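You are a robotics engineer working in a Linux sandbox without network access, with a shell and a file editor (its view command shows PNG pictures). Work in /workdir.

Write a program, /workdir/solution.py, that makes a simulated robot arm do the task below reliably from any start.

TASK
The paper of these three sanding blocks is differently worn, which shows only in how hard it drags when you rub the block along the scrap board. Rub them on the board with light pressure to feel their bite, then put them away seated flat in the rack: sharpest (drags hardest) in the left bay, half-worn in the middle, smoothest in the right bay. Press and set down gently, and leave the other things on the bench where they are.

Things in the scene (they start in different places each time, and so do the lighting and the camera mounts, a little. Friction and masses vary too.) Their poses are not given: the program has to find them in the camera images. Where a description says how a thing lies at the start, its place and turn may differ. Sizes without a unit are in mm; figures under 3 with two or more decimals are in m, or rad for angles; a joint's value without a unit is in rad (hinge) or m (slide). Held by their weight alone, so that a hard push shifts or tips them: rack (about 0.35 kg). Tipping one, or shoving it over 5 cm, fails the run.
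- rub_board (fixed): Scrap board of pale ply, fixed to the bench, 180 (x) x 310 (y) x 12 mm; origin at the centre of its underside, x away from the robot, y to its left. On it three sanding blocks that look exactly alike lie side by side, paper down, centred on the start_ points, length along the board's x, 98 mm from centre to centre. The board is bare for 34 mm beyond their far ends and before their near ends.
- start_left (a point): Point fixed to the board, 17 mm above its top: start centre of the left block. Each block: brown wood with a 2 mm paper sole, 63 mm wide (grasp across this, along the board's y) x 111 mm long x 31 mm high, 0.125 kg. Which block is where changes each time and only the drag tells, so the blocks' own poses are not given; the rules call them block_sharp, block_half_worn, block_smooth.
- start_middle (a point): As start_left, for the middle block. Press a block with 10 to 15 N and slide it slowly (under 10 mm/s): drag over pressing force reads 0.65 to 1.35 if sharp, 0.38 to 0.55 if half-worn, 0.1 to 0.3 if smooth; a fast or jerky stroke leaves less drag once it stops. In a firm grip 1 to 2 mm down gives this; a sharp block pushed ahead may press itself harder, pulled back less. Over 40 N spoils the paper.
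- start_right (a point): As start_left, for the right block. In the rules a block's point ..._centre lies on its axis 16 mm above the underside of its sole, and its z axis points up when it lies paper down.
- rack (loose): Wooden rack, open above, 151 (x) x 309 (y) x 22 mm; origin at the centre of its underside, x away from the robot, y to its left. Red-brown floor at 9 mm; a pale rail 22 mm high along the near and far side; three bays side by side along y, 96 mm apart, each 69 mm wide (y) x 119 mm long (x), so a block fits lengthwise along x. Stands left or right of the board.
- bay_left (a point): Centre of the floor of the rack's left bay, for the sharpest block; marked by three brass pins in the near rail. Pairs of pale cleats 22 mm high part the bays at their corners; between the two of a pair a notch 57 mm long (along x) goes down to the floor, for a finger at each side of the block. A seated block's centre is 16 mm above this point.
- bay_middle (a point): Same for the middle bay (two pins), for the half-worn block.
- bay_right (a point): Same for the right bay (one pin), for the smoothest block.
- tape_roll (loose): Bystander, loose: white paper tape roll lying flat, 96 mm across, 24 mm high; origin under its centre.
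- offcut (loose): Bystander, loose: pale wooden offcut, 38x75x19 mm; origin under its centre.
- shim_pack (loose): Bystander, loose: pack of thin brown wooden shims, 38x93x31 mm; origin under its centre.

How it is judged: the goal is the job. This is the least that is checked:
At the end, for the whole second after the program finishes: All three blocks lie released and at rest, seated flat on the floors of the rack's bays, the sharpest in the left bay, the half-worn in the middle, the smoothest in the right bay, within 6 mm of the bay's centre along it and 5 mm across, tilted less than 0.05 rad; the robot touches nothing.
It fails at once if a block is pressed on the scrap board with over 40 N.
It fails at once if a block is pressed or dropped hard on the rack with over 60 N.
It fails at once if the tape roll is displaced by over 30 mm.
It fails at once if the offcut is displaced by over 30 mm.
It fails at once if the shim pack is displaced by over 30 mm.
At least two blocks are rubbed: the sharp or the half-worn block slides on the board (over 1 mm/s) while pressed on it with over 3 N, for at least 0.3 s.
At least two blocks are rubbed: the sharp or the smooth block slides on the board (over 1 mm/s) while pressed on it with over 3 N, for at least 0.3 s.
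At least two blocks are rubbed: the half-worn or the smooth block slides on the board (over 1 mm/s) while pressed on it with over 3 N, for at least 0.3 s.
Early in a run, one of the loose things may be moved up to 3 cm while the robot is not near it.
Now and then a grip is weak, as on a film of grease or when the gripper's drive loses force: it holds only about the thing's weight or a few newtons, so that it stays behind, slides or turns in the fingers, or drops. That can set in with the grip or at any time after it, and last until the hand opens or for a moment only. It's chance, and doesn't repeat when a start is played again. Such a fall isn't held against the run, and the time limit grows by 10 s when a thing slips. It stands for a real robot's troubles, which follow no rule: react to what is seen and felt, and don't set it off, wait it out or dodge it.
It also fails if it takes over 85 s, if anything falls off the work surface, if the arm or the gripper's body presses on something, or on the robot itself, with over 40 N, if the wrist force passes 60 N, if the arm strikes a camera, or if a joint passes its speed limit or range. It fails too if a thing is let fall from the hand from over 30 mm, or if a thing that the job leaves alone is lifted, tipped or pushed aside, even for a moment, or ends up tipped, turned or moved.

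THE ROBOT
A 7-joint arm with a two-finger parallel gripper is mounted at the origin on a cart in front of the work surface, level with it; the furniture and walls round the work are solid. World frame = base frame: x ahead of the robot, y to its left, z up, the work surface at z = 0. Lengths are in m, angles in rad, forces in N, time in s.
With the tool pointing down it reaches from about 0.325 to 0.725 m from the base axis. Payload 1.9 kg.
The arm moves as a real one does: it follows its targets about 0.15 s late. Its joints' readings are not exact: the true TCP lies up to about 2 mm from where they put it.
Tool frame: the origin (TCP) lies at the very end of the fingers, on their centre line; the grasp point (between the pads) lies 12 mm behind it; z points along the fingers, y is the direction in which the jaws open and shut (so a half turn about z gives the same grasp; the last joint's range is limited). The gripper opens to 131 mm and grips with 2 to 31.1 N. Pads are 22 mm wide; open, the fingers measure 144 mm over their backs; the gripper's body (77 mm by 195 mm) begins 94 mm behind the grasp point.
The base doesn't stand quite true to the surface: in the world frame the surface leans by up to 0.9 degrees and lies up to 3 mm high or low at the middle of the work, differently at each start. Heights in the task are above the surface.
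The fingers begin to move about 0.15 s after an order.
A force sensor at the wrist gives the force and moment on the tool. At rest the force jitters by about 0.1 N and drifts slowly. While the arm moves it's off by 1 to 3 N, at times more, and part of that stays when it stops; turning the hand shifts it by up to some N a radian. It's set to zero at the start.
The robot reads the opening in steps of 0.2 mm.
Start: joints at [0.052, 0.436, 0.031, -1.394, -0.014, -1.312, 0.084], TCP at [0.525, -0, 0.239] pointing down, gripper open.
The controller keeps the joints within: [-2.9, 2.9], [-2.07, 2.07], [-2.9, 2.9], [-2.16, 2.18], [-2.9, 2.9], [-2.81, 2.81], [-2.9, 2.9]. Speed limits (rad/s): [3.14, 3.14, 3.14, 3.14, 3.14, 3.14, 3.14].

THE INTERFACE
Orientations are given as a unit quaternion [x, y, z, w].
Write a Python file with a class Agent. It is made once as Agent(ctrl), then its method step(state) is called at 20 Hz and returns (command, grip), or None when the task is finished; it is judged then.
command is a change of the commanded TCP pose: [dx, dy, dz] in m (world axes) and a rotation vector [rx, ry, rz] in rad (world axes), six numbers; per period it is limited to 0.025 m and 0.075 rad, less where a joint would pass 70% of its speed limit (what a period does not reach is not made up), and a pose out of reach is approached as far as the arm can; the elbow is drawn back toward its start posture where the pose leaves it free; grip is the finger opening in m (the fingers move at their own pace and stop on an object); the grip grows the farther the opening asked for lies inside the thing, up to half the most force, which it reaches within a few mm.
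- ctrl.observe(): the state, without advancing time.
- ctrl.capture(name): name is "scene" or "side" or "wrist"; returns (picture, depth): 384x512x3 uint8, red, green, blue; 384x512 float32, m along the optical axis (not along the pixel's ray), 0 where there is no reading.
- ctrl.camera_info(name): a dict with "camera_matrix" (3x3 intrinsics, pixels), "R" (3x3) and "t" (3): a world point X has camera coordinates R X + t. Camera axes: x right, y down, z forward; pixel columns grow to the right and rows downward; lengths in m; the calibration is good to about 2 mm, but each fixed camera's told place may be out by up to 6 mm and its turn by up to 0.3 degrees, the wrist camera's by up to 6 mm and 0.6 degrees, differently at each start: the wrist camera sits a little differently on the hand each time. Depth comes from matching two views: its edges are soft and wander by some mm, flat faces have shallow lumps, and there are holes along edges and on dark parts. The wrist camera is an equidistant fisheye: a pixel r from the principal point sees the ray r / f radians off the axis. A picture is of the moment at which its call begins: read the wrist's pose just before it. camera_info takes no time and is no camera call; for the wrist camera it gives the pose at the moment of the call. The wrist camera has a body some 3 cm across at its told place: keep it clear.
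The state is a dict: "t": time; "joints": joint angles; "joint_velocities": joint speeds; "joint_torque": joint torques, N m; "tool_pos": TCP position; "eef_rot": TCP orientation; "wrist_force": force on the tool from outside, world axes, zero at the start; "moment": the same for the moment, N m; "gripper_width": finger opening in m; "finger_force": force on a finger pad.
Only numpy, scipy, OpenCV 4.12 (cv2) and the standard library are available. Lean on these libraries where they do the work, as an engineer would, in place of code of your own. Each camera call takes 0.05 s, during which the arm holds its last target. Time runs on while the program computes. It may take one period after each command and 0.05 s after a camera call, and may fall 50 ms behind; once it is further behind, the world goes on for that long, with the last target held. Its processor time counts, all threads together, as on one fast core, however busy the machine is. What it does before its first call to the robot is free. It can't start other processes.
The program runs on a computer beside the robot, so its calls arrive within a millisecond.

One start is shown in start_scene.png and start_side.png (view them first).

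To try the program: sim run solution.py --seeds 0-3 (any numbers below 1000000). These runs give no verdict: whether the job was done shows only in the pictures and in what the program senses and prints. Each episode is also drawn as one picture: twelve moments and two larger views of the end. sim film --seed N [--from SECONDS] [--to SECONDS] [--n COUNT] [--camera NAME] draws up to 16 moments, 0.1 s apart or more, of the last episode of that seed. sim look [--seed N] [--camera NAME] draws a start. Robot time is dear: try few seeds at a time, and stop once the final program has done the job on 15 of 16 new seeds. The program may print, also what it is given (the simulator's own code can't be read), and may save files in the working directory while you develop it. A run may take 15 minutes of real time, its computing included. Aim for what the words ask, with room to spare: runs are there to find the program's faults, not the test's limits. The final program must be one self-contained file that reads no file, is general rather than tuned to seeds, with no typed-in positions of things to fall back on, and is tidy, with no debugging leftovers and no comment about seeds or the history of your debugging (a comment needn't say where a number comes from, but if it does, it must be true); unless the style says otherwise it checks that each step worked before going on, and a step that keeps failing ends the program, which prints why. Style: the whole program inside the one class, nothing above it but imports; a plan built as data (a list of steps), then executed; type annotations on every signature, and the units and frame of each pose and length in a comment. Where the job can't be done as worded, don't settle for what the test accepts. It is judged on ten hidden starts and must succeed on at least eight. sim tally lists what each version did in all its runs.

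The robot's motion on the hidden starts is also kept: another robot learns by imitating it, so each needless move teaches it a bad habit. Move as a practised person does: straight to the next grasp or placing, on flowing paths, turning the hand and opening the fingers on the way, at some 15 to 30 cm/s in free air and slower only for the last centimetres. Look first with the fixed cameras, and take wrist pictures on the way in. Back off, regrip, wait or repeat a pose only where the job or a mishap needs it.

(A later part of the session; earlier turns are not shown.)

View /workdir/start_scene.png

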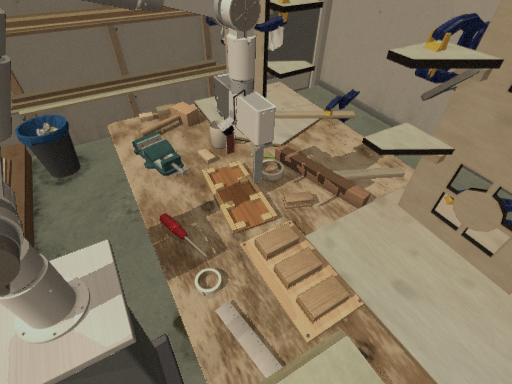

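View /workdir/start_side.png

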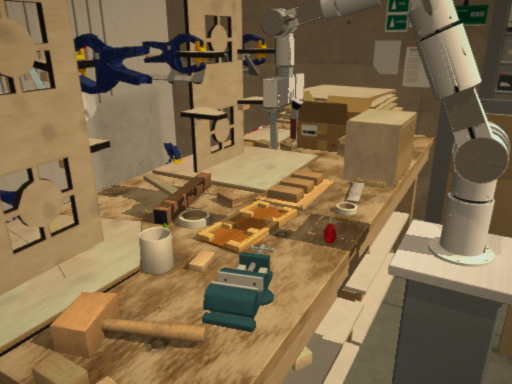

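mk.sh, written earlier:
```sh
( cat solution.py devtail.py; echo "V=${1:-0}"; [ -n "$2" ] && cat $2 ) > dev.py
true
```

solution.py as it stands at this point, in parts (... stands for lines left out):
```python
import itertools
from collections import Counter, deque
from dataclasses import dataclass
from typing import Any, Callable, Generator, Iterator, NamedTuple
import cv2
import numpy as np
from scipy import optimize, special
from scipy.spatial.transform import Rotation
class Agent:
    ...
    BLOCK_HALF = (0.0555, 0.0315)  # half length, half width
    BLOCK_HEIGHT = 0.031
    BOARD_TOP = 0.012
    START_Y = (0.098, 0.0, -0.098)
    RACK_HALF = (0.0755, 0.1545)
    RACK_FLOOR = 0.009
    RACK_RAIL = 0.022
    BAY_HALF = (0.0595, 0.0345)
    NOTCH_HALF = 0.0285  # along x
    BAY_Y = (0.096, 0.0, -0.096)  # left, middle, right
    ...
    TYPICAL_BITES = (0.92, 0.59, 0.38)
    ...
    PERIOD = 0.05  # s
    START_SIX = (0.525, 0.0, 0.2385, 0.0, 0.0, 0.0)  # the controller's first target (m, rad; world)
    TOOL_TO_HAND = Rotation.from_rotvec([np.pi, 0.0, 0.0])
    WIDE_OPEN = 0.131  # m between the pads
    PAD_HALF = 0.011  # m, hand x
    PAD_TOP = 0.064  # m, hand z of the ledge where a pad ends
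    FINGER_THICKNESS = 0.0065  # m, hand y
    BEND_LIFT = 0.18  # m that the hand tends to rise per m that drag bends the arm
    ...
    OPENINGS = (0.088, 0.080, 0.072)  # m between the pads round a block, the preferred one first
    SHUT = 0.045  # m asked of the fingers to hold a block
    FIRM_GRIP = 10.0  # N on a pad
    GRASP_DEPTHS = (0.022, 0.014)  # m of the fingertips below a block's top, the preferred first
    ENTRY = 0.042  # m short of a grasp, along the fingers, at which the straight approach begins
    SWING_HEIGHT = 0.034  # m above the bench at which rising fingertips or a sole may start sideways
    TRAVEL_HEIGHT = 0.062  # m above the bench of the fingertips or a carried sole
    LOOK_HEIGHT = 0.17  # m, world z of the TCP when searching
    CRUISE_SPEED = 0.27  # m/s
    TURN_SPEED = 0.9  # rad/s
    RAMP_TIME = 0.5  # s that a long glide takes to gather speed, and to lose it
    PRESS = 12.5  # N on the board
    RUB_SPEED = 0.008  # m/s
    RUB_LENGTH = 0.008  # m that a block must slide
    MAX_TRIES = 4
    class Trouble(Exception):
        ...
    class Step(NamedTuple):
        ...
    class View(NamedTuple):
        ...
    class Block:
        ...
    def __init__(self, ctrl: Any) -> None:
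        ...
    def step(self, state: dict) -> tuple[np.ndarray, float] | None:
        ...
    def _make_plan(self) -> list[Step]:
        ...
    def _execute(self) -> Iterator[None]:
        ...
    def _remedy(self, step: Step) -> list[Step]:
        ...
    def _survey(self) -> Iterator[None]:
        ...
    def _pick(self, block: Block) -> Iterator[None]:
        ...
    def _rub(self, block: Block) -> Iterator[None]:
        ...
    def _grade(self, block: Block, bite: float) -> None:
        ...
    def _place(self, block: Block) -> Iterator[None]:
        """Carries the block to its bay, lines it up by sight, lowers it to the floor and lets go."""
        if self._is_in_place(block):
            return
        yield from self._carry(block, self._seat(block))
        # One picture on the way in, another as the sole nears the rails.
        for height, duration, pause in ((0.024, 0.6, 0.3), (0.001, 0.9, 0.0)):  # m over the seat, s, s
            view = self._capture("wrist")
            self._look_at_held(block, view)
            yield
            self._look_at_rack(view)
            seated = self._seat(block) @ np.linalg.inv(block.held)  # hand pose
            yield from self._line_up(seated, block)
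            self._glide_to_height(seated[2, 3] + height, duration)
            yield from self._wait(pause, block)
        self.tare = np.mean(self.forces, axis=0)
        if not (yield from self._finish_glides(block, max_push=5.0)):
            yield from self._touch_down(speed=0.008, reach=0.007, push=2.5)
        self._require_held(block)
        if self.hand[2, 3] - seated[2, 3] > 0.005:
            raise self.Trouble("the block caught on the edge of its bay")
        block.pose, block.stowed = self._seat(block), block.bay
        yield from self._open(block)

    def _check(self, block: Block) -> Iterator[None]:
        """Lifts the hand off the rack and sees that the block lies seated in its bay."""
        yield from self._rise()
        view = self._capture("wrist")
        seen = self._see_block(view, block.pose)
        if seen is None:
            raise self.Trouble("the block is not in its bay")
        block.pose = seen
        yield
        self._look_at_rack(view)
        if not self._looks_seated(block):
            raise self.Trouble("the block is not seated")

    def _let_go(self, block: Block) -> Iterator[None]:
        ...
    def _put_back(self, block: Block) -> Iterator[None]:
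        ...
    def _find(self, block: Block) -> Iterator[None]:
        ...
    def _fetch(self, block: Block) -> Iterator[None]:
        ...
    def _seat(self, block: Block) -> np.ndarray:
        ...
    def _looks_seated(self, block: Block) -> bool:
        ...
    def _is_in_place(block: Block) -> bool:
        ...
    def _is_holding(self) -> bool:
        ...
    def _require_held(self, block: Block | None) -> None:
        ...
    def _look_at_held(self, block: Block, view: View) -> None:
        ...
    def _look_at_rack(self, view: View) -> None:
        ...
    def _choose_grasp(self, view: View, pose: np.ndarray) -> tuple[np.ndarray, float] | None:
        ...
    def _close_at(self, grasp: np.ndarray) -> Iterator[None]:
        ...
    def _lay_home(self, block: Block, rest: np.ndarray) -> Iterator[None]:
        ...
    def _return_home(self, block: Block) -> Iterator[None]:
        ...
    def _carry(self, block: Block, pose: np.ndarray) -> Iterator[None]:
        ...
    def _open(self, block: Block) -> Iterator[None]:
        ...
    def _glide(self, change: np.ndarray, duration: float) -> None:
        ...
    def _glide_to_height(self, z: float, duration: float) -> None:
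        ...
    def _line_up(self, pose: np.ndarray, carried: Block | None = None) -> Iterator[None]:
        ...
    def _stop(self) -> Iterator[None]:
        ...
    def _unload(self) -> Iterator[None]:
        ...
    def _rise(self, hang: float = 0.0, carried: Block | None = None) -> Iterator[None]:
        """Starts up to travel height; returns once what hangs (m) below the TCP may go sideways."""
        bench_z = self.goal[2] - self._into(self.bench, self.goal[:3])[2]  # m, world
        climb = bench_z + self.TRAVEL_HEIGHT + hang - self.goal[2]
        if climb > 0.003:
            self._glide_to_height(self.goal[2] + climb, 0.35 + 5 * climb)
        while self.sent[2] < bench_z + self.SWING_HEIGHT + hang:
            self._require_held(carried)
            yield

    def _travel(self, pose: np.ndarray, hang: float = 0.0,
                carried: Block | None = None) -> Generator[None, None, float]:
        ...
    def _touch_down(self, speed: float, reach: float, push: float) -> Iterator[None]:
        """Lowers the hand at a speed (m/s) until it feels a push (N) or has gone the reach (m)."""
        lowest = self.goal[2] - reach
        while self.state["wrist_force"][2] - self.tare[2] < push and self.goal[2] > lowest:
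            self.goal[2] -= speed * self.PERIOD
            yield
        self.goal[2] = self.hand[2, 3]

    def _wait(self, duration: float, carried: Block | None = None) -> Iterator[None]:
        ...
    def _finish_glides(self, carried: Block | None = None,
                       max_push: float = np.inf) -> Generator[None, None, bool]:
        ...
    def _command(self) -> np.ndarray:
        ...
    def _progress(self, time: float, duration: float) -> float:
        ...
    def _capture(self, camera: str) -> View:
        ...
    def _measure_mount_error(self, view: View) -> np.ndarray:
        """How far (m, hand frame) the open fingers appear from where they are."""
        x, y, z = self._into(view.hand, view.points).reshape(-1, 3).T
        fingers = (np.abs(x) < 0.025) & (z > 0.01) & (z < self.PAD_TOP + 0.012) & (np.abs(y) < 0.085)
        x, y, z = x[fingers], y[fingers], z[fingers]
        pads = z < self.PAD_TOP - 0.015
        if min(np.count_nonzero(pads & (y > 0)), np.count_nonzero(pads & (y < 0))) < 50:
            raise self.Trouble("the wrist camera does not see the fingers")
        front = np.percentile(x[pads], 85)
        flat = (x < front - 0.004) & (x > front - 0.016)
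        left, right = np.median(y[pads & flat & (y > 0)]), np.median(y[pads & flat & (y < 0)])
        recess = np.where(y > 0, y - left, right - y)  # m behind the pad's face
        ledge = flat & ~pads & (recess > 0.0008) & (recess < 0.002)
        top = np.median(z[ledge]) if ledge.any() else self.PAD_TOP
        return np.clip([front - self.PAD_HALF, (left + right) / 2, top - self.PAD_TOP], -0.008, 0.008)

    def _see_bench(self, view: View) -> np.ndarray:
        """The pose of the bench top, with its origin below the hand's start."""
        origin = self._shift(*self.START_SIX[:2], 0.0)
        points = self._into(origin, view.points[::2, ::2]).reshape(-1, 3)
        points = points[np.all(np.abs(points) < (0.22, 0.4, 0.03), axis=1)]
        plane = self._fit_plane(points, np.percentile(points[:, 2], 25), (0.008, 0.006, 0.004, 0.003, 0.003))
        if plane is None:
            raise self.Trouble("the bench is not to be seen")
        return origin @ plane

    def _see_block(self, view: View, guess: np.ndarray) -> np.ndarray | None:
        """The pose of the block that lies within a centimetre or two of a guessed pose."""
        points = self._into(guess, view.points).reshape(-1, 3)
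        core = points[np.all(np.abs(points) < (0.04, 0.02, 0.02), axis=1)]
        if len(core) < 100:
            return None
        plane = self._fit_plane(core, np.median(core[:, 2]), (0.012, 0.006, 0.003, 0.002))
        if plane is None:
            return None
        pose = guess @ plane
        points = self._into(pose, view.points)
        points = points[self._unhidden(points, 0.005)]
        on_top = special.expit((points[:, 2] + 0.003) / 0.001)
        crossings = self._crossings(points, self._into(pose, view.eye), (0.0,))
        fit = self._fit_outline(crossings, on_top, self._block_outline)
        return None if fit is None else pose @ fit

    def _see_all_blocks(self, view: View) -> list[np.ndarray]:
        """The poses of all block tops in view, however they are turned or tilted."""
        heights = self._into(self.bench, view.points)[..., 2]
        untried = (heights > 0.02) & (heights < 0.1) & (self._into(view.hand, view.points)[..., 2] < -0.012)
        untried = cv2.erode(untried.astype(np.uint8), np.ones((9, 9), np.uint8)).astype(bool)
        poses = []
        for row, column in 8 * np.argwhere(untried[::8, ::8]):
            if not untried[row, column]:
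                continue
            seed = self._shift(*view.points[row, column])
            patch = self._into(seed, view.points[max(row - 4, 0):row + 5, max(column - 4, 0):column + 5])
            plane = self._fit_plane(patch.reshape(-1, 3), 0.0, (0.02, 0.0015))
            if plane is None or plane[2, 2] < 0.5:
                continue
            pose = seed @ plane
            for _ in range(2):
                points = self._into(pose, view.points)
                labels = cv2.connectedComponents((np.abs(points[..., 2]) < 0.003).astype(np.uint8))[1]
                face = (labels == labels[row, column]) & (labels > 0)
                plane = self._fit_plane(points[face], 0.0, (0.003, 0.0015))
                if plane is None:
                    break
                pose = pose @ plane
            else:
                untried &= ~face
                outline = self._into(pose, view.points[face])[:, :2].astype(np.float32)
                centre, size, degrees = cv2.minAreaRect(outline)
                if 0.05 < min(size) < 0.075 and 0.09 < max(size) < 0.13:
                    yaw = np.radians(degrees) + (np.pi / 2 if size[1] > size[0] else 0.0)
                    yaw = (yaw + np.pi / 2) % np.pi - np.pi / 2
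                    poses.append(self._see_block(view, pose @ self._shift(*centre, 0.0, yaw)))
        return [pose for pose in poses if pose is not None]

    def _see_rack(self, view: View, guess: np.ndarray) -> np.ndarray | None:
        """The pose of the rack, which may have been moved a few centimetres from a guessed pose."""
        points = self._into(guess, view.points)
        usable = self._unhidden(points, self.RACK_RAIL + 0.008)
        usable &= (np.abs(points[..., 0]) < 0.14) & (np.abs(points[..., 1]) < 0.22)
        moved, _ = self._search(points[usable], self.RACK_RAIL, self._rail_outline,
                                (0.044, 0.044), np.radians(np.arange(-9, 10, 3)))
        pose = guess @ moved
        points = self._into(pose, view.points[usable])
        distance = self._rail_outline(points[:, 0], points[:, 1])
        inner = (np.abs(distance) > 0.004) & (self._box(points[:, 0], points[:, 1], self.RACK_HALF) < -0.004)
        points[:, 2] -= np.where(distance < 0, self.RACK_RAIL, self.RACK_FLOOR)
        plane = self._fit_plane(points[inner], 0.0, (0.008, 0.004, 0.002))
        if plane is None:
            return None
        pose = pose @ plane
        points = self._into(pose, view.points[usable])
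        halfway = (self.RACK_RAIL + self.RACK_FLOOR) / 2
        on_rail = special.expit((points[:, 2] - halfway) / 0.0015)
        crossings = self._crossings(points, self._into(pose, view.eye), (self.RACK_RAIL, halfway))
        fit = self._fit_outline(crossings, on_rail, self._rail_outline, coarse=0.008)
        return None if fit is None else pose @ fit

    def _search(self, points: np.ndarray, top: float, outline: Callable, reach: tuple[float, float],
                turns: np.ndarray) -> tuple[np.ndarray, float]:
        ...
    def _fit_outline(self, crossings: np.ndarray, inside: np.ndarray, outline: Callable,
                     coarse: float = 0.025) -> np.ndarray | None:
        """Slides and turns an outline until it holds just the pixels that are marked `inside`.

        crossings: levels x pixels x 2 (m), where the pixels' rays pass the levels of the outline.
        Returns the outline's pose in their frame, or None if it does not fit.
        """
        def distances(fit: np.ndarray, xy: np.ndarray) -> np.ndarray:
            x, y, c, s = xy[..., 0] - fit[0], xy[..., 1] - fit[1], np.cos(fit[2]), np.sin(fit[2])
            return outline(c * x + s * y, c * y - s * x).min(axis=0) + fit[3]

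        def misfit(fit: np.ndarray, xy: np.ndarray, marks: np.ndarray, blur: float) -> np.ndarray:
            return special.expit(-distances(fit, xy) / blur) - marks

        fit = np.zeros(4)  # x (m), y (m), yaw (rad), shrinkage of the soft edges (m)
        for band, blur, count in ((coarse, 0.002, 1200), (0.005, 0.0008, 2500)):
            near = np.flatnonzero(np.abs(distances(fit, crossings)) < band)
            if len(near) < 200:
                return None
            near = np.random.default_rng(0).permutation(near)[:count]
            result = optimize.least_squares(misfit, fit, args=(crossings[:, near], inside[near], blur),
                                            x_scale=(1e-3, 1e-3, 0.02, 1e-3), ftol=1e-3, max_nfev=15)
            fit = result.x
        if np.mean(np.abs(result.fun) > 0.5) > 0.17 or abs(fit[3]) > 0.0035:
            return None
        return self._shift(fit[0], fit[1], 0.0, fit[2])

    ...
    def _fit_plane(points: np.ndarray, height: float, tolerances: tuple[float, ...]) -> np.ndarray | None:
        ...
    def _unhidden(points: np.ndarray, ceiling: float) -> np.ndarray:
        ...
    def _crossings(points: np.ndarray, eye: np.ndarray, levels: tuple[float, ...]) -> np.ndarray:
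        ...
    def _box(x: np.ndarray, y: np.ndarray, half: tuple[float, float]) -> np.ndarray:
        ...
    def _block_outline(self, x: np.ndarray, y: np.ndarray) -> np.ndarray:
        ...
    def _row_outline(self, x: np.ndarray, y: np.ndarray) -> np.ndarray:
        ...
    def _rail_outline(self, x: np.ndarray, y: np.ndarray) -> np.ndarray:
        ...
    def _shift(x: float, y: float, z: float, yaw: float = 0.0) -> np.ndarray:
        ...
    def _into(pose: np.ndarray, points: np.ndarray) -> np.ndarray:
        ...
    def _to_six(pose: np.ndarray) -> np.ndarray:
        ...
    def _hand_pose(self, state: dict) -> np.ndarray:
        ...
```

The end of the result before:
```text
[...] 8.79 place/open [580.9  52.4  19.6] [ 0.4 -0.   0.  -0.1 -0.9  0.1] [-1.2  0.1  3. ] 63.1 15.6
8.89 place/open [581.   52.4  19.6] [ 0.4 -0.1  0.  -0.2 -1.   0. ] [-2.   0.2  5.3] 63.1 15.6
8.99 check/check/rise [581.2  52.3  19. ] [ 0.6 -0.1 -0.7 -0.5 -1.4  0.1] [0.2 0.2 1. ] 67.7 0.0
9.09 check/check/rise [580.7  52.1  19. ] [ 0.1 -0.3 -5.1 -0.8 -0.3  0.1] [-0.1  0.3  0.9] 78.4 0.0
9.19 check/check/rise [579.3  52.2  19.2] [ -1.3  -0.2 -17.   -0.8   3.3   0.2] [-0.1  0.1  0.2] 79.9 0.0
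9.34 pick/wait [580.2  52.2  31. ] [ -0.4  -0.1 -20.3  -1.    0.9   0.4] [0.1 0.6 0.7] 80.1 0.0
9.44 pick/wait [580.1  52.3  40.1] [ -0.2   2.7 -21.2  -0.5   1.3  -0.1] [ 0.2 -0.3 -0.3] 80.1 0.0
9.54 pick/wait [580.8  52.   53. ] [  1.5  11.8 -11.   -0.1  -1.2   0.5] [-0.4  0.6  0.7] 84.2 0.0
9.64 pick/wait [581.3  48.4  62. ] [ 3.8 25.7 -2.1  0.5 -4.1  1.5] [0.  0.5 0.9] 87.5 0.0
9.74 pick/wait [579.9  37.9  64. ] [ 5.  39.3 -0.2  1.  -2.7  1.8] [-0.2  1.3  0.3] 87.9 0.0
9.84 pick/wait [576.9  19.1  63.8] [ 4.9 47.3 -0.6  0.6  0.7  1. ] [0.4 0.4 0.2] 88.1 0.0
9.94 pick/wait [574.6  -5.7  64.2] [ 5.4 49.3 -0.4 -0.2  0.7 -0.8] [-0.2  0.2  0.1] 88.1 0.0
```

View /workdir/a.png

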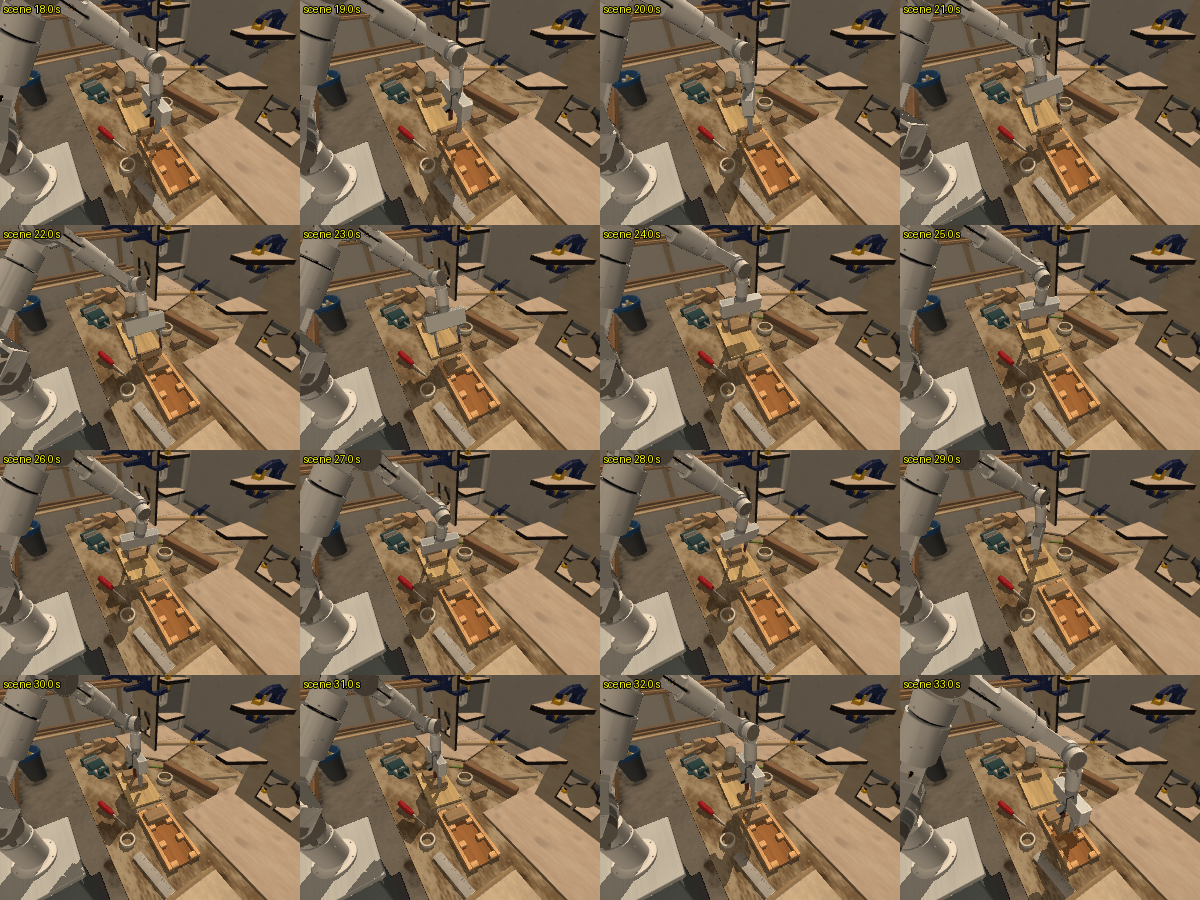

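```bash
cd /workdir; python3 - <<'E'
s=open('solution.py').read()
def R(a,b):
    global s
    assert s.count(a)==1,(s.count(a),a)
    s=s.replace(a,b)
R("""        self._look_at_rack(view)
        if not self._looks_seated(block):""","""        rack = self._see_rack(view, self.rack)
        if rack is not None:  # the blocks may hide it; it was last seen a moment ago
            self.rack = rack
        if not self._looks_seated(block):""")
open('solution.py','w').write(s)
E
cat > inj2.py <<'E'
A1=Agent
class Agent(A1):
    nr=0;nh=0;ng=0
    def _make_plan(s):
        s.mode=s.rack[1,3]>0
        if s.mode: s.TYPICAL_BITES=(1.6,.95,.6)
        return super()._make_plan()
    def _look_at_rack(s,v):
        super()._look_at_rack(v);s.nr+=1
        if not s.mode and s.nr==2: s.rack=s.rack@s._shift(0,.007,0)
        if not s.mode and s.nr==5:
            b=[b for b in s.blocks if b.held is not None][0];b.held=None;raise s.Trouble('INJ askew')
    def _grade(s,b,x):
        s.ng+=1
        if not s.mode and s.ng in (3,4): raise s.Trouble('INJ rub')
        super()._grade(b,x)
E
sh mk.sh 0 inj2.py; sim run dev.py --seeds 3-4; sed -n 1,420p solution.py
```

```text
seed 3: ran (43.5 s)
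  peaks (forces smoothed over 0.04 s; joint_speed as a share of its limit): {'wrist_N': 19.47, 'joint_speed': 0.2}
  printed:
    id 8858635
       [0.20] mount [-0.2 -0.3  3.2] rack [ 549.   168.    -2.2    7.6   -9.5 -104.7] board [ 532.6 -212.3   37.9    7.1   -9.9    0. ]
       [6.40] bite left block 0.818
       [10.65] seat err [-0.2  0.1  0.5  0.1 -0.2 -0.5]
       [16.25] bite middle block 0.386
       [20.30] seat err [-0.3 -0.2  0.5  0.2 -0.6  1. ]
       [26.50] bite right block 0.582
       [33.85] seat err [-0.5  0.5  0.5 -0.1 -0.3 -1.1]
       [41.90] seat err [-0.   0.3  0.5  0.9 -0.3 -2.7]
    Done: left block drags 0.82, bay 1, middle block drags 0.39, bay 3, right block drags 0.58, bay 2
seed 4: ran (57.45 s)
  peaks (forces smoothed over 0.04 s; joint_speed as a share of its limit): {'wrist_N': 19.81, 'joint_speed': 0.22}
  printed:
    id 7127374
       [0.20] mount [ 0.7 -0.4 -3.9] rack [ 545.  -244.     3.9   -3.    14.1 -104.7] board [469.6 112.1  47.2  -0.3  14.5 261.8]
       [5.85] bite right block 0.629
    8.9 s, 'place right block': the block caught on the edge of its bay; trying again
       [11.75] seat err [-0.5 -0.   0.4 -3.5 -0.4 -1.4]
       [18.90] bite middle block 0.895
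    20.9 s, 'place middle block': INJ askew; trying again
       [31.65] seat err [-0.3  0.6  0.5 -0.4  1.6 -0.5]
    37.6 s, 'rub left block': INJ rub; trying again
    43.0 s, 'rub left block': INJ rub; trying again
       [50.65] bite left block 0.431
       [55.85] seat err [-0.5 -0.8  0.5 -0.6 -0.4 -7. ]
    Done: left block drags 0.43, bay 3, middle block drags 0.89, bay 1, right block drags 0.63, bay 2
seed 3 drawn, picture: /workdir/pics/film_28_3.png
seed 4 drawn, picture: /workdir/pics/film_28_4.png
2 run
import itertools
from collections import Counter, deque
from dataclasses import dataclass
from typing import Any, Callable, Generator, Iterator, NamedTuple

import cv2
import numpy as np
from scipy import optimize, special
from scipy.spatial.transform import Rotation


class Agent:
    """Rubs three sanding blocks on a board and racks them by how hard they drag.

    Units are m, rad, N and s. A "pose" is a 4x4 matrix, in the world frame unless its comment
    names another. A "six" is a hand pose as [position, rotation vector], in the world frame.
    Hand frame: the tool frame given a half turn about x (origin at the TCP, z up, jaws along y).
    Block frame: origin at the centre of the top face, x along the length, z up.
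    Board and rack frames: origin at the centre of the underside, x away from the robot, z up.
    """

    # The things: lengths in m, each in the thing's own frame.
    BLOCK_HALF = (0.0555, 0.0315)  # half length, half width
    BLOCK_HEIGHT = 0.031
    BOARD_TOP = 0.012
    START_Y = (0.098, 0.0, -0.098)
    RACK_HALF = (0.0755, 0.1545)
    RACK_FLOOR = 0.009
    RACK_RAIL = 0.022
    BAY_HALF = (0.0595, 0.0345)
    NOTCH_HALF = 0.0285  # along x
    BAY_Y = (0.096, 0.0, -0.096)  # left, middle, right
    # Drag / press that this arm typically reads for each bay's block. It only suggests a bay
    # until all three are rubbed; then their ranking alone decides.
    TYPICAL_BITES = (0.92, 0.59, 0.38)

    # The robot.
    PERIOD = 0.05  # s
    START_SIX = (0.525, 0.0, 0.2385, 0.0, 0.0, 0.0)  # the controller's first target (m, rad; world)
    TOOL_TO_HAND = Rotation.from_rotvec([np.pi, 0.0, 0.0])
    WIDE_OPEN = 0.131  # m between the pads
    PAD_HALF = 0.011  # m, hand x
    PAD_TOP = 0.064  # m, hand z of the ledge where a pad ends
    FINGER_THICKNESS = 0.0065  # m, hand y
    BEND_LIFT = 0.18  # m that the hand tends to rise per m that drag bends the arm

    # The way of working.
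    OPENINGS = (0.088, 0.080, 0.072)  # m between the pads round a block, the preferred one first
    SHUT = 0.045  # m asked of the fingers to hold a block
    FIRM_GRIP = 10.0  # N on a pad
    GRASP_DEPTHS = (0.022, 0.014)  # m of the fingertips below a block's top, the preferred first
    ENTRY = 0.042  # m short of a grasp, along the fingers, at which the straight approach begins
    SWING_HEIGHT = 0.034  # m above the bench at which rising fingertips or a sole may start sideways
    TRAVEL_HEIGHT = 0.062  # m above the bench of the fingertips or a carried sole
    LOOK_HEIGHT = 0.17  # m, world z of the TCP when searching
    CRUISE_SPEED = 0.27  # m/s
    TURN_SPEED = 0.9  # rad/s
    RAMP_TIME = 0.5  # s that a long glide takes to gather speed, and to lose it
    PRESS = 12.5  # N on the board
    RUB_SPEED = 0.008  # m/s
    RUB_LENGTH = 0.008  # m that a block must slide
    MAX_TRIES = 4

    class Trouble(Exception):
        """A step did not work; the message says why."""

    class Step(NamedTuple):
        action: Callable[..., Iterator[None]]
        block: "Agent.Block | None" = None

    class View(NamedTuple):
        points: np.ndarray  # rows x columns x 3, m, world; NaN where there is no depth
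        eye: np.ndarray  # the camera's place, m, world
        hand: np.ndarray  # the hand's pose at that moment

    @dataclass(eq=False)
    class Block:
        name: str
        home: np.ndarray  # pose at its start point on the board
        pose: np.ndarray  # pose where it was last known to be
        held: np.ndarray | None = None  # pose in the hand frame, while it is gripped
        bite: float | None = None  # drag / press
        bay: int | None = None  # the bay it belongs in
        stowed: int | None = None  # the bay it was put in

    def __init__(self, ctrl: Any) -> None:
        cv2.setNumThreads(1)
        self.ctrl = ctrl
        self.state: dict = {}
        self.hand = np.eye(4)  # measured pose
        self.clock = 0.0  # s of motion played so far; it stands still during camera calls
        self.sent = np.array(self.START_SIX)  # six last commanded
        self.goal = self.sent.copy()  # six reached once all glides have ended
        self.glides: list[tuple[float, float, np.ndarray]] = []  # start s, duration s, change of six
        self.grip = self.OPENINGS[0]  # m
        self.forces: deque = deque(maxlen=4)  # latest wrist forces, N, world
        self.tare = np.zeros(3)  # wrist force of the free hand, N, world
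        self.rays: dict[str, np.ndarray] = {}  # per camera: pixel rays at unit depth, camera frame
        self.mount_error = np.zeros(3)  # how far the wrist camera misplaces things, m, hand frame
        self.bench = np.eye(4)  # pose with its xy plane on the bench top
        self.rack = np.eye(4)  # pose
        self.blocks: list[Agent.Block] = []
        self.plan = [self.Step(self._survey)]
        self.run = self._execute()

    # ------------------------------------------------------------------ plan and execution

    def step(self, state: dict) -> tuple[np.ndarray, float] | None:
        """Advances the plan by one period: returns the change of pose (world) and the opening (m)."""
        self.clock += self.PERIOD
        self.state = state
        self.hand = self._hand_pose(state)
        self.forces.append(state["wrist_force"])
        try:
            next(self.run)
        except StopIteration:
            return None
        return self._command(), self.grip

    def _make_plan(self) -> list[Step]:
        """Each block is rubbed and racked in one grasp, beginning with the one next to the rack."""
        distances = [np.linalg.norm(block.pose[:2, 3] - self.rack[:2, 3]) for block in self.blocks]
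        return [self.Step(action, self.blocks[i]) for i in np.argsort(distances)
                for action in (self._pick, self._rub, self._place, self._check)]

    def _execute(self) -> Iterator[None]:
        """Runs the steps in turn. A failed one is put back behind the steps that mend it."""
        failures: Counter = Counter()
        while self.plan:
            step = self.plan.pop(0)
            try:
                yield from step.action(step.block) if step.block else step.action()
            except self.Trouble as trouble:
                label = step.action.__name__.strip("_") + (f" {step.block.name}" if step.block else "")
                failures[label] += 1
                if failures[label] >= self.MAX_TRIES:
                    print(f"Giving up: '{label}' keeps failing: {trouble}")
                    yield from self._stop()
                    return
                print(f"{self.state['t']:.1f} s, '{label}': {trouble}; trying again")
                self.plan[:0] = [*self._remedy(step), step]
        yield from self._finish_glides()
        print("Done:", ", ".join(f"{b.name} drags {b.bite:.2f}, bay {b.stowed + 1}" for b in self.blocks))

    def _remedy(self, step: Step) -> list[Step]:
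        """The steps after which a failed one can be tried again."""
        if step.action == self._place and step.block.held is not None:
            return []
        actions = {
            self._pick: [self._let_go, self._find],
            self._fetch: [self._let_go],
            self._rub: [self._let_go, self._find, self._pick],
            self._place: [self._put_back, self._let_go, self._find, self._pick],
            self._check: [self._find, self._pick, self._place],
        }.get(step.action, [])
        return [self.Step(action, step.block) for action in actions]

    # ------------------------------------------------------------------ steps

    def _survey(self) -> Iterator[None]:
        """Finds the bench, the blocks and the rack from the start pose and lays out the plan."""
        scene = self._capture("scene")
        yield
        self.mount_error += self._measure_mount_error(self._capture("wrist"))
        yield
        wrist = self._capture("wrist")
        self.bench = self._see_bench(wrist)
        points = np.vstack([self._into(self._see_bench(scene), scene.points).reshape(-1, 3),
                            self._into(self.bench, wrist.points).reshape(-1, 3)])
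        reach, turns = (0.2, 0.36), np.radians(np.arange(-36, 37, 3))
        block_top = self.BOARD_TOP + self.BLOCK_HEIGHT
        board, board_score = self._search(points, block_top, self._row_outline, reach, turns)
        rack, rack_score = self._search(points, self.RACK_RAIL, self._rail_outline, reach, turns)
        if min(board_score, rack_score) < 0.35:
            raise self.Trouble("the blocks or the rack are not to be seen")
        self.rack = self.bench @ rack
        for name, y in zip(("left block", "middle block", "right block"), self.START_Y):
            home = self.bench @ board @ self._shift(0, y, block_top)
            self.blocks.append(self.Block(name, home, home))
        self.plan += self._make_plan()

    def _pick(self, block: Block) -> Iterator[None]:
        """Swings over to the block, takes a picture on the way in, comes down and grips it."""
        if self._is_in_place(block):
            return
        self.grip = self.OPENINGS[0]
        arrival = yield from self._travel(block.pose @ self._shift(0, 0, self.ENTRY - self.GRASP_DEPTHS[0]))
        yield from self._wait(arrival - 0.3 - self.clock)
        view = self._capture("wrist")
        seen = self._see_block(view, block.pose)
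        if seen is None:
            yield from self._finish_glides()
            view = self._capture("wrist")
            seen = self._see_block(view, block.pose)
        if seen is None:
            raise self.Trouble("the block is not where it was expected")
        if seen[:3, 2] @ self.bench[:3, 2] > np.cos(0.03):  # lying flat: the bench's lean is known better
            seen[:3, :3] = (self.bench @ self._shift(0, 0, 0, self._to_six(seen)[5]))[:3, :3]
        block.pose = seen
        choice = self._choose_grasp(view, seen)
        if choice is None:
            raise self.Trouble("there is no room for the fingers beside the block")
        grasp, self.grip = choice
        yield from self._line_up(grasp @ self._shift(0, 0, self.ENTRY))
        yield from self._close_at(grasp)
        if not self._is_holding():
            raise self.Trouble("the fingers did not close on the block")
        block.held = np.linalg.inv(self.hand) @ seen
        block.stowed = None
        self._look_at_held(block, self._capture("wrist"))

    def _rub(self, block: Block) -> Iterator[None]:
        """Presses the held block on the board, draws it slowly back and reads drag over press."""
        ahead = block.home[:3, 0]  # the board's x axis, world
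        if np.linalg.norm(block.pose[:2, 3] - block.home[:2, 3]) > 0.015:
            yield from self._return_home(block)
        held, start = block.held, self._to_six(self.hand)
        samples = []  # m slid, N of drag, N of press
        stroking, deadline = False, self.clock + 7.0
        while not samples or samples[-1][0] < self.RUB_LENGTH:
            force = self.state["wrist_force"] - self.tare
            press, moved = force @ self.bench[:3, 2], self._to_six(self.hand) - start
            if moved[2] < -0.004 or press > 28.0 or self.clock > deadline:
                raise self.Trouble("the block slides in the fingers or will not be rubbed")
            stroking = stroking or press > 0.7 * self.PRESS
            self.goal[2] -= np.clip(5e-5 * (self.PRESS - press), -6e-4, 4e-4)
            # Drag bends the arm; turning against that keeps the sole flat.
            self.goal[3:] -= 0.15 * moved[3:]
            if stroking:
                slid, pull = -moved[:3] @ ahead, self.RUB_SPEED * self.PERIOD  # m
                bend = max(0.0, pull - (slid - samples[-1][0] if samples else 0.0))  # m, this period
                self.goal[:3] -= pull * ahead + (0.0, 0.0, self.BEND_LIFT * bend)
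                samples.append((slid, force @ ahead, press))
            yield
        self._look_at_held(block, self._capture("wrist"))
        if np.linalg.norm(block.held[:3, 3] - held[:3, 3]) > 0.0025:
            raise self.Trouble("the block slid in the fingers while it was rubbed")
        slid, drag, press = np.array(samples).T
        steady = slid > 0.4 * self.RUB_LENGTH
        self._grade(block, float(np.median(drag[steady] / np.maximum(press[steady], 1.0))))
        yield from self._unload()

    def _grade(self, block: Block, bite: float) -> None:
        """Gives the rubbed blocks their bays, and plans to move any that this shows to lie wrong."""
        block.bite = bite
        rubbed = [b for b in self.blocks if b.bite is not None]
        rubbed = [rubbed[i] for i in np.argsort([-b.bite for b in rubbed])]
        options = list(itertools.combinations(range(len(self.BAY_Y)), len(rubbed)))
        roots = np.sqrt(np.maximum([b.bite for b in rubbed], 0.0))
        misfits = [np.sum((roots - np.sqrt(np.take(self.TYPICAL_BITES, bays))) ** 2) for bays in options]
        for b, bay in zip(rubbed, options[np.argmin(misfits)]):
            b.bay = bay
        wrong = [b for b in rubbed if b.stowed not in (None, b.bay)]
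        if wrong:
            if wrong[0].bay > wrong[0].stowed:
                wrong.reverse()
            moves = [self.Step(action, b) for b in wrong for action in (self._pick, self._place, self._check)]
            self.plan[:0] = [self.Step(self._let_go, block), *moves, self.Step(self._pick, block)]

    def _place(self, block: Block) -> Iterator[None]:
        """Carries the block to its bay, lines it up by sight, lowers it to the floor and lets go."""
        if self._is_in_place(block):
            return
        yield from self._carry(block, self._seat(block))
        # One picture on the way in, another as the sole nears the rails.
        for height, duration, pause in ((0.024, 0.6, 0.3), (0.001, 0.9, 0.0)):  # m over the seat, s, s
            view = self._capture("wrist")
            self._look_at_held(block, view)
            yield
            self._look_at_rack(view)
            seated = self._seat(block) @ np.linalg.inv(block.held)  # hand pose
            yield from self._line_up(seated, block)
            self._glide_to_height(seated[2, 3] + height, duration)
            yield from self._wait(pause, block)
        self.tare = np.mean(self.forces, axis=0)
        if not (yield from self._finish_glides(block, max_push=5.0)):
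            yield from self._touch_down(speed=0.008, reach=0.007, push=2.5)
        self._require_held(block)
        if self.hand[2, 3] - seated[2, 3] > 0.005:
            raise self.Trouble("the block caught on the edge of its bay")
        block.pose, block.stowed = self._seat(block), block.bay
        yield from self._open(block)

    def _check(self, block: Block) -> Iterator[None]:
        """Lifts the hand off the rack and sees that the block lies seated in its bay."""
        yield from self._rise()
        view = self._capture("wrist")
        seen = self._see_block(view, block.pose)
        if seen is None:
            raise self.Trouble("the block is not in its bay")
        block.pose = seen
        yield
        rack = self._see_rack(view, self.rack)
        if rack is not None:  # the blocks may hide it; it was last seen a moment ago
            self.rack = rack
        if not self._looks_seated(block):
            raise self.Trouble("the block is not seated")

    def _let_go(self, block: Block) -> Iterator[None]:
        """Takes the load off the arm and opens the fingers round a block that rests on something."""
        yield from self._unload()
        yield from self._open(block)

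    def _put_back(self, block: Block) -> Iterator[None]:
        """Stops; a block that still hangs askew in the fingers is set down on its start point."""
        yield from self._stop()
        if self._is_holding():
            yield from self._lay_home(block, block.home @ self._shift(0, 0, -self.GRASP_DEPTHS[0]))

    def _find(self, block: Block) -> Iterator[None]:
        """Looks for a block that is not where it should be: from close by, then from either side."""
        yield from self._rise()
        others = np.array([b.pose[:3, 3] for b in self.blocks if b is not block])  # m, world
        x, y, _ = last = block.pose[:3, 3]  # m, world
        for aside in (None, 0.07, -0.07):  # m, world y
            if aside:
                yield from self._travel(self._shift(x - 0.03, np.clip(y + aside, -0.3, 0.3), self.LOOK_HEIGHT))
            yield from self._finish_glides()
            view = self._capture("wrist")
            strays = [pose for pose in self._see_all_blocks(view)
                      if np.linalg.norm(others - pose[:3, 3], axis=1).min() > 0.025]
            if strays:
                break
        else:
            raise self.Trouble("the block is nowhere to be seen lying flat side up")
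        block.pose = strays[np.argmin([np.linalg.norm(pose[:3, 3] - last) for pose in strays])]
        block.stowed = block.bay if block.bay is not None and self._looks_seated(block) else None
        if self._is_in_place(block):
            return
        if block.pose[2, 2] < np.cos(0.15) or self._into(self.bench, block.pose[:3, 3])[2] > 0.05:
            yield from self._rise(0.04)  # it sticks up into the usual travel height
            yield from self._finish_glides()
        if self._choose_grasp(view, block.pose) is None:
            self.plan.insert(0, self.Step(self._fetch, block))

    def _fetch(self, block: Block) -> Iterator[None]:
        """Takes a block whose sides cannot be reached by its ends, and lays it on its start point."""
        # The hand leans half as much as the block, with the camera toward the middle of the bench.
        roll = np.arctan2(block.pose[2, 1], block.pose[2, 2])
        grasp = block.pose @ self._shift(0, 0, -self.BLOCK_HEIGHT / 2)
        grasp[:3, :3] = grasp[:3, :3] @ Rotation.from_rotvec([-roll / 2, 0, 0]).as_matrix()
        grasp = grasp @ self._shift(0, 0, -0.005, -np.copysign(np.pi / 2, block.pose[1, 3]))
        self.grip = self.WIDE_OPEN
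        yield from self._travel(grasp @ self._shift(0, 0, 1.5 * self.ENTRY))
        yield from self._finish_glides()
        yield from self._close_at(grasp)
        yield from self._lay_home(block, block.home @ np.linalg.inv(block.pose) @ grasp)
        yield from self._open(block)
        yield from self._rise()
        yield from self._finish_glides()

    # ------------------------------------------------------------------ parts of steps

    def _seat(self, block: Block) -> np.ndarray:
        """The block's pose when it is seated in the middle of its bay."""
        return self.rack @ self._shift(0, self.BAY_Y[block.bay], self.RACK_FLOOR + self.BLOCK_HEIGHT)

    def _looks_seated(self, block: Block) -> bool:
        error = np.abs(self._to_six(np.linalg.inv(self._seat(block)) @ block.pose))  # m, rad; bay frame
        return bool(np.all(error < (0.006, 0.005, 0.003, 0.04, 0.04, 0.1)))

    @staticmethod
    def _is_in_place(block: Block) -> bool:
        return block.stowed is not None and block.stowed == block.bay

    def _is_holding(self) -> bool:
        return abs(self.state["gripper_width"] - 2 * self.BLOCK_HALF[1]) < 0.005

    def _require_held(self, block: Block | None) -> None:
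        """Fails if the fingers have lost the block they should carry."""
        if block and not self._is_holding():
            block.pose, block.held = self.hand @ block.held, None
            raise self.Trouble("the block slipped out of the fingers")

    def _look_at_held(self, block: Block, view: View) -> None:
        """Updates the block's pose in the hand, and fails if it is no longer fit to work with."""
        block.pose, block.held = view.hand @ block.held, None
        seen = self._see_block(view, block.pose)
        if seen is None:
            raise self.Trouble("the block is not seen between the fingers")
        block.pose = seen
        held = np.linalg.inv(view.hand) @ seen
        x, _, z, _, pitch, _ = self._to_six(held)
        if abs(x) > 0.018 or not 0.004 < z < self.BLOCK_HEIGHT - 0.001 or abs(pitch) > 0.3:
            raise self.Trouble("the block has shifted in the fingers")
        block.held = held

    def _look_at_rack(self, view: View) -> None:
        seen = self._see_rack(view, self.rack)
        if seen is None:
            raise self.Trouble("the rack is not to be seen")
        self.rack = seen

    def _choose_grasp(self, view: View, pose: np.ndarray) -> tuple[np.ndarray, float] | None:
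        """The first hand pose and opening (m) that leave the fingers room beside a block, if any."""
        if abs(pose[2, 1]) > np.sin(0.45):  # leaning sideways so far that the hand's body comes low
            return None
        x, y, z = self._into(pose, view.points).reshape(-1, 3).T
        own_hand = self._into(view.hand, view.points)[..., 2].ravel() > -0.012
        near = (np.abs(x) < 0.04) & (np.abs(y) < 0.06) & ~own_hand
        x, y, z = x[near], np.abs(y[near]), z[near]
        for depth, along, opening in itertools.product(self.GRASP_DEPTHS, (0.0, 0.012, -0.012), self.OPENINGS):
            in_the_way = ((np.abs(x - along) < self.PAD_HALF + 0.002) & (z > -depth - 0.002)
                          & (y > opening / 2 - 0.001) & (y < opening / 2 + self.FINGER_THICKNESS + 0.002))
            if np.count_nonzero(in_the_way) < 40:
                return pose @ self._shift(along, 0, -depth), opening
        return None

    def _close_at(self, grasp: np.ndarray) -> Iterator[None]:
        """Brings the open hand straight in to a pose and closes it until the grip is firm."""
        change = self._to_six(grasp) - self.goal
        self._glide(change, 0.6 + 3 * np.linalg.norm(change[:3]))
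        if (yield from self._finish_glides(max_push=8.0)):
            raise self.Trouble("a finger met something on the way down")
        yield
        self.grip = self.SHUT
        yield from self._wait(0.2)
        self.tare = np.mean(self.forces, axis=0)
        deadline = self.clock + 0.8
        while self.state["finger_force"] < self.FIRM_GRIP:
```

```bash
cd /workdir; python3 - <<'E'
s=open('solution.py').read()
def R(a,b):
    global s
    assert s.count(a)==1,(s.count(a),a)
    s=s.replace(a,b)
R("np.radians(np.arange(-36, 37, 3))\n","np.radians(np.arange(-36, 37, 3))  # m, rad; bench frame\n")
R("block_top = self.BOARD_TOP + self.BLOCK_HEIGHT\n","block_top = self.BOARD_TOP + self.BLOCK_HEIGHT  # m above the bench\n")
R("held, start = block.held, self._to_six(self.hand)\n","held, start = block.held, self._to_six(self.hand)  # pose in the hand frame; six\n")
R("self.state[\"wrist_force\"] - self.tare\n","self.state[\"wrist_force\"] - self.tare  # N, world\n")
R("self._to_six(self.hand) - start\n","self._to_six(self.hand) - start  # N; change of six\n")
R("-6e-4, 4e-4)\n","-6e-4, 4e-4)  # m per period\n")
R("_ = self._to_six(held)\n","_ = self._to_six(held)  # m, rad; hand frame\n")
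R("x, y, z = self._into(pose, view.points).reshape(-1, 3).T\n","x, y, z = self._into(pose, view.points).reshape(-1, 3).T  # m, block frame\n")
R("x, y, z = self._into(view.hand, view.points).reshape(-1, 3).T\n","x, y, z = self._into(view.hand, view.points).reshape(-1, 3).T  # m, hand frame\n")
R("points = self._into(guess, view.points).reshape(-1, 3)\n","points = self._into(guess, view.points).reshape(-1, 3)  # m, block frame\n")
R("points = self._into(guess, view.points)\n","points = self._into(guess, view.points)  # m, rack frame\n")
R("view.points[::2, ::2]).reshape(-1, 3)\n","view.points[::2, ::2]).reshape(-1, 3)  # m, from that origin\n")
R("heights = self._into(self.bench, view.points)[..., 2]\n","heights = self._into(self.bench, view.points)[..., 2]  # m above the bench\n")
R("grasp = block.pose @ self._shift(0, 0, -self.BLOCK_HEIGHT / 2)\n","grasp = block.pose @ self._shift(0, 0, -self.BLOCK_HEIGHT / 2)  # hand pose\n")
R("+ hang - self.goal[2]\n","+ hang - self.goal[2]  # m\n")
R("lowest = self.goal[2] - reach\n","lowest = self.goal[2] - reach  # m, world z\n")
R("            if aside:\n","            if aside is not None:\n")
R("        for band, blur, count in ((coarse, 0.002, 1200), (0.005, 0.0008, 2500)):\n","        for band, blur, count in ((coarse, 0.002, 1200), (0.005, 0.0008, 2500)):  # m, m, pixels\n")
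R("""            near = np.random.default_rng(0).permutation(near)[:count]
""","""            near = near[np.linspace(0, len(near) - 1, min(count, len(near))).astype(int)]
""")
open('solution.py','w').write(s)
E
sim run solution.py --seeds 100-107
```

```text
seed 100: ran (13.05 s)
  peaks (forces smoothed over 0.04 s; joint_speed as a share of its limit): {'wrist_N': 18.86, 'joint_speed': 0.24}
  printed:
    9.2 s, 'place left block': the block caught on the edge of its bay; trying again
    10.2 s, 'place left block': the block caught on the edge of its bay; trying again
    11.2 s, 'place left block': the block caught on the edge of its bay; trying again
    Giving up: 'place left block' keeps failing: the block has shifted in the fingers
seed 101: ran (32.7 s)
  peaks (forces smoothed over 0.04 s; joint_speed as a share of its limit): {'wrist_N': 18.9, 'joint_speed': 0.2}
  printed:
    Done: left block drags 0.36, bay 3, middle block drags 0.79, bay 1, right block drags 0.54, bay 2
seed 102: ran (39.1 s)
  peaks (forces smoothed over 0.04 s; joint_speed as a share of its limit): {'wrist_N': 19.28, 'joint_speed': 0.21}
  printed:
    5.2 s, 'rub right block': the block slid in the fingers while it was rubbed; trying again
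    Done: left block drags 0.54, bay 2, middle block drags 0.94, bay 1, right block drags 0.35, bay 3
seed 103: ran (37.9 s)
  peaks (forces smoothed over 0.04 s; joint_speed as a share of its limit): {'wrist_N': 20.68, 'joint_speed': 0.21}
  printed:
    24.2 s, 'rub right block': the block slides in the fingers or will not be rubbed; trying again
    Done: left block drags 0.62, bay 2, middle block drags 0.37, bay 3, right block drags 1.07, bay 1
seed 104: ran (33.45 s)
  peaks (forces smoothed over 0.04 s; joint_speed as a share of its limit): {'wrist_N': 19.05, 'joint_speed': 0.17}
  printed:
    Done: left block drags 0.57, bay 2, middle block drags 0.36, bay 3, right block drags 0.95, bay 1
seed 105: ran (44.5 s)
  peaks (forces smoothed over 0.04 s; joint_speed as a share of its limit): {'wrist_N': 20.34, 'joint_speed': 0.22}
  printed:
    6.8 s, 'rub right block': the block slid in the fingers while it was rubbed; trying again
    21.4 s, 'rub middle block': the block slides in the fingers or will not be rubbed; trying again
    Done: left block drags 0.38, bay 3, middle block drags 0.66, bay 2, right block drags 1.01, bay 1
seed 106: ran (34.4 s)
  peaks (forces smoothed over 0.04 s; joint_speed as a share of its limit): {'wrist_N': 19.61, 'joint_speed': 0.18}
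  printed:
    Done: left block drags 0.99, bay 1, middle block drags 0.60, bay 2, right block drags 0.36, bay 3
seed 107: ran (34.2 s)
  peaks (forces smoothed over 0.04 s; joint_speed as a share of its limit): {'wrist_N': 18.72, 'joint_speed': 0.16}
  printed:
    Done: left block drags 0.60, bay 2, middle block drags 0.93, bay 1, right block drags 0.39, bay 3
seed 100 drawn, picture: /workdir/pics/film_36_100.png
seed 101 drawn, picture: /workdir/pics/film_36_101.png
seed 102 drawn, picture: /workdir/pics/film_36_102.png
seed 103 drawn, picture: /workdir/pics/film_36_103.png
seed 104 drawn, picture: /workdir/pics/film_36_104.png
seed 105 drawn, picture: /workdir/pics/film_36_105.png
seed 106 drawn, picture: /workdir/pics/film_36_106.png
seed 107 drawn, picture: /workdir/pics/film_36_107.png
8 run
```

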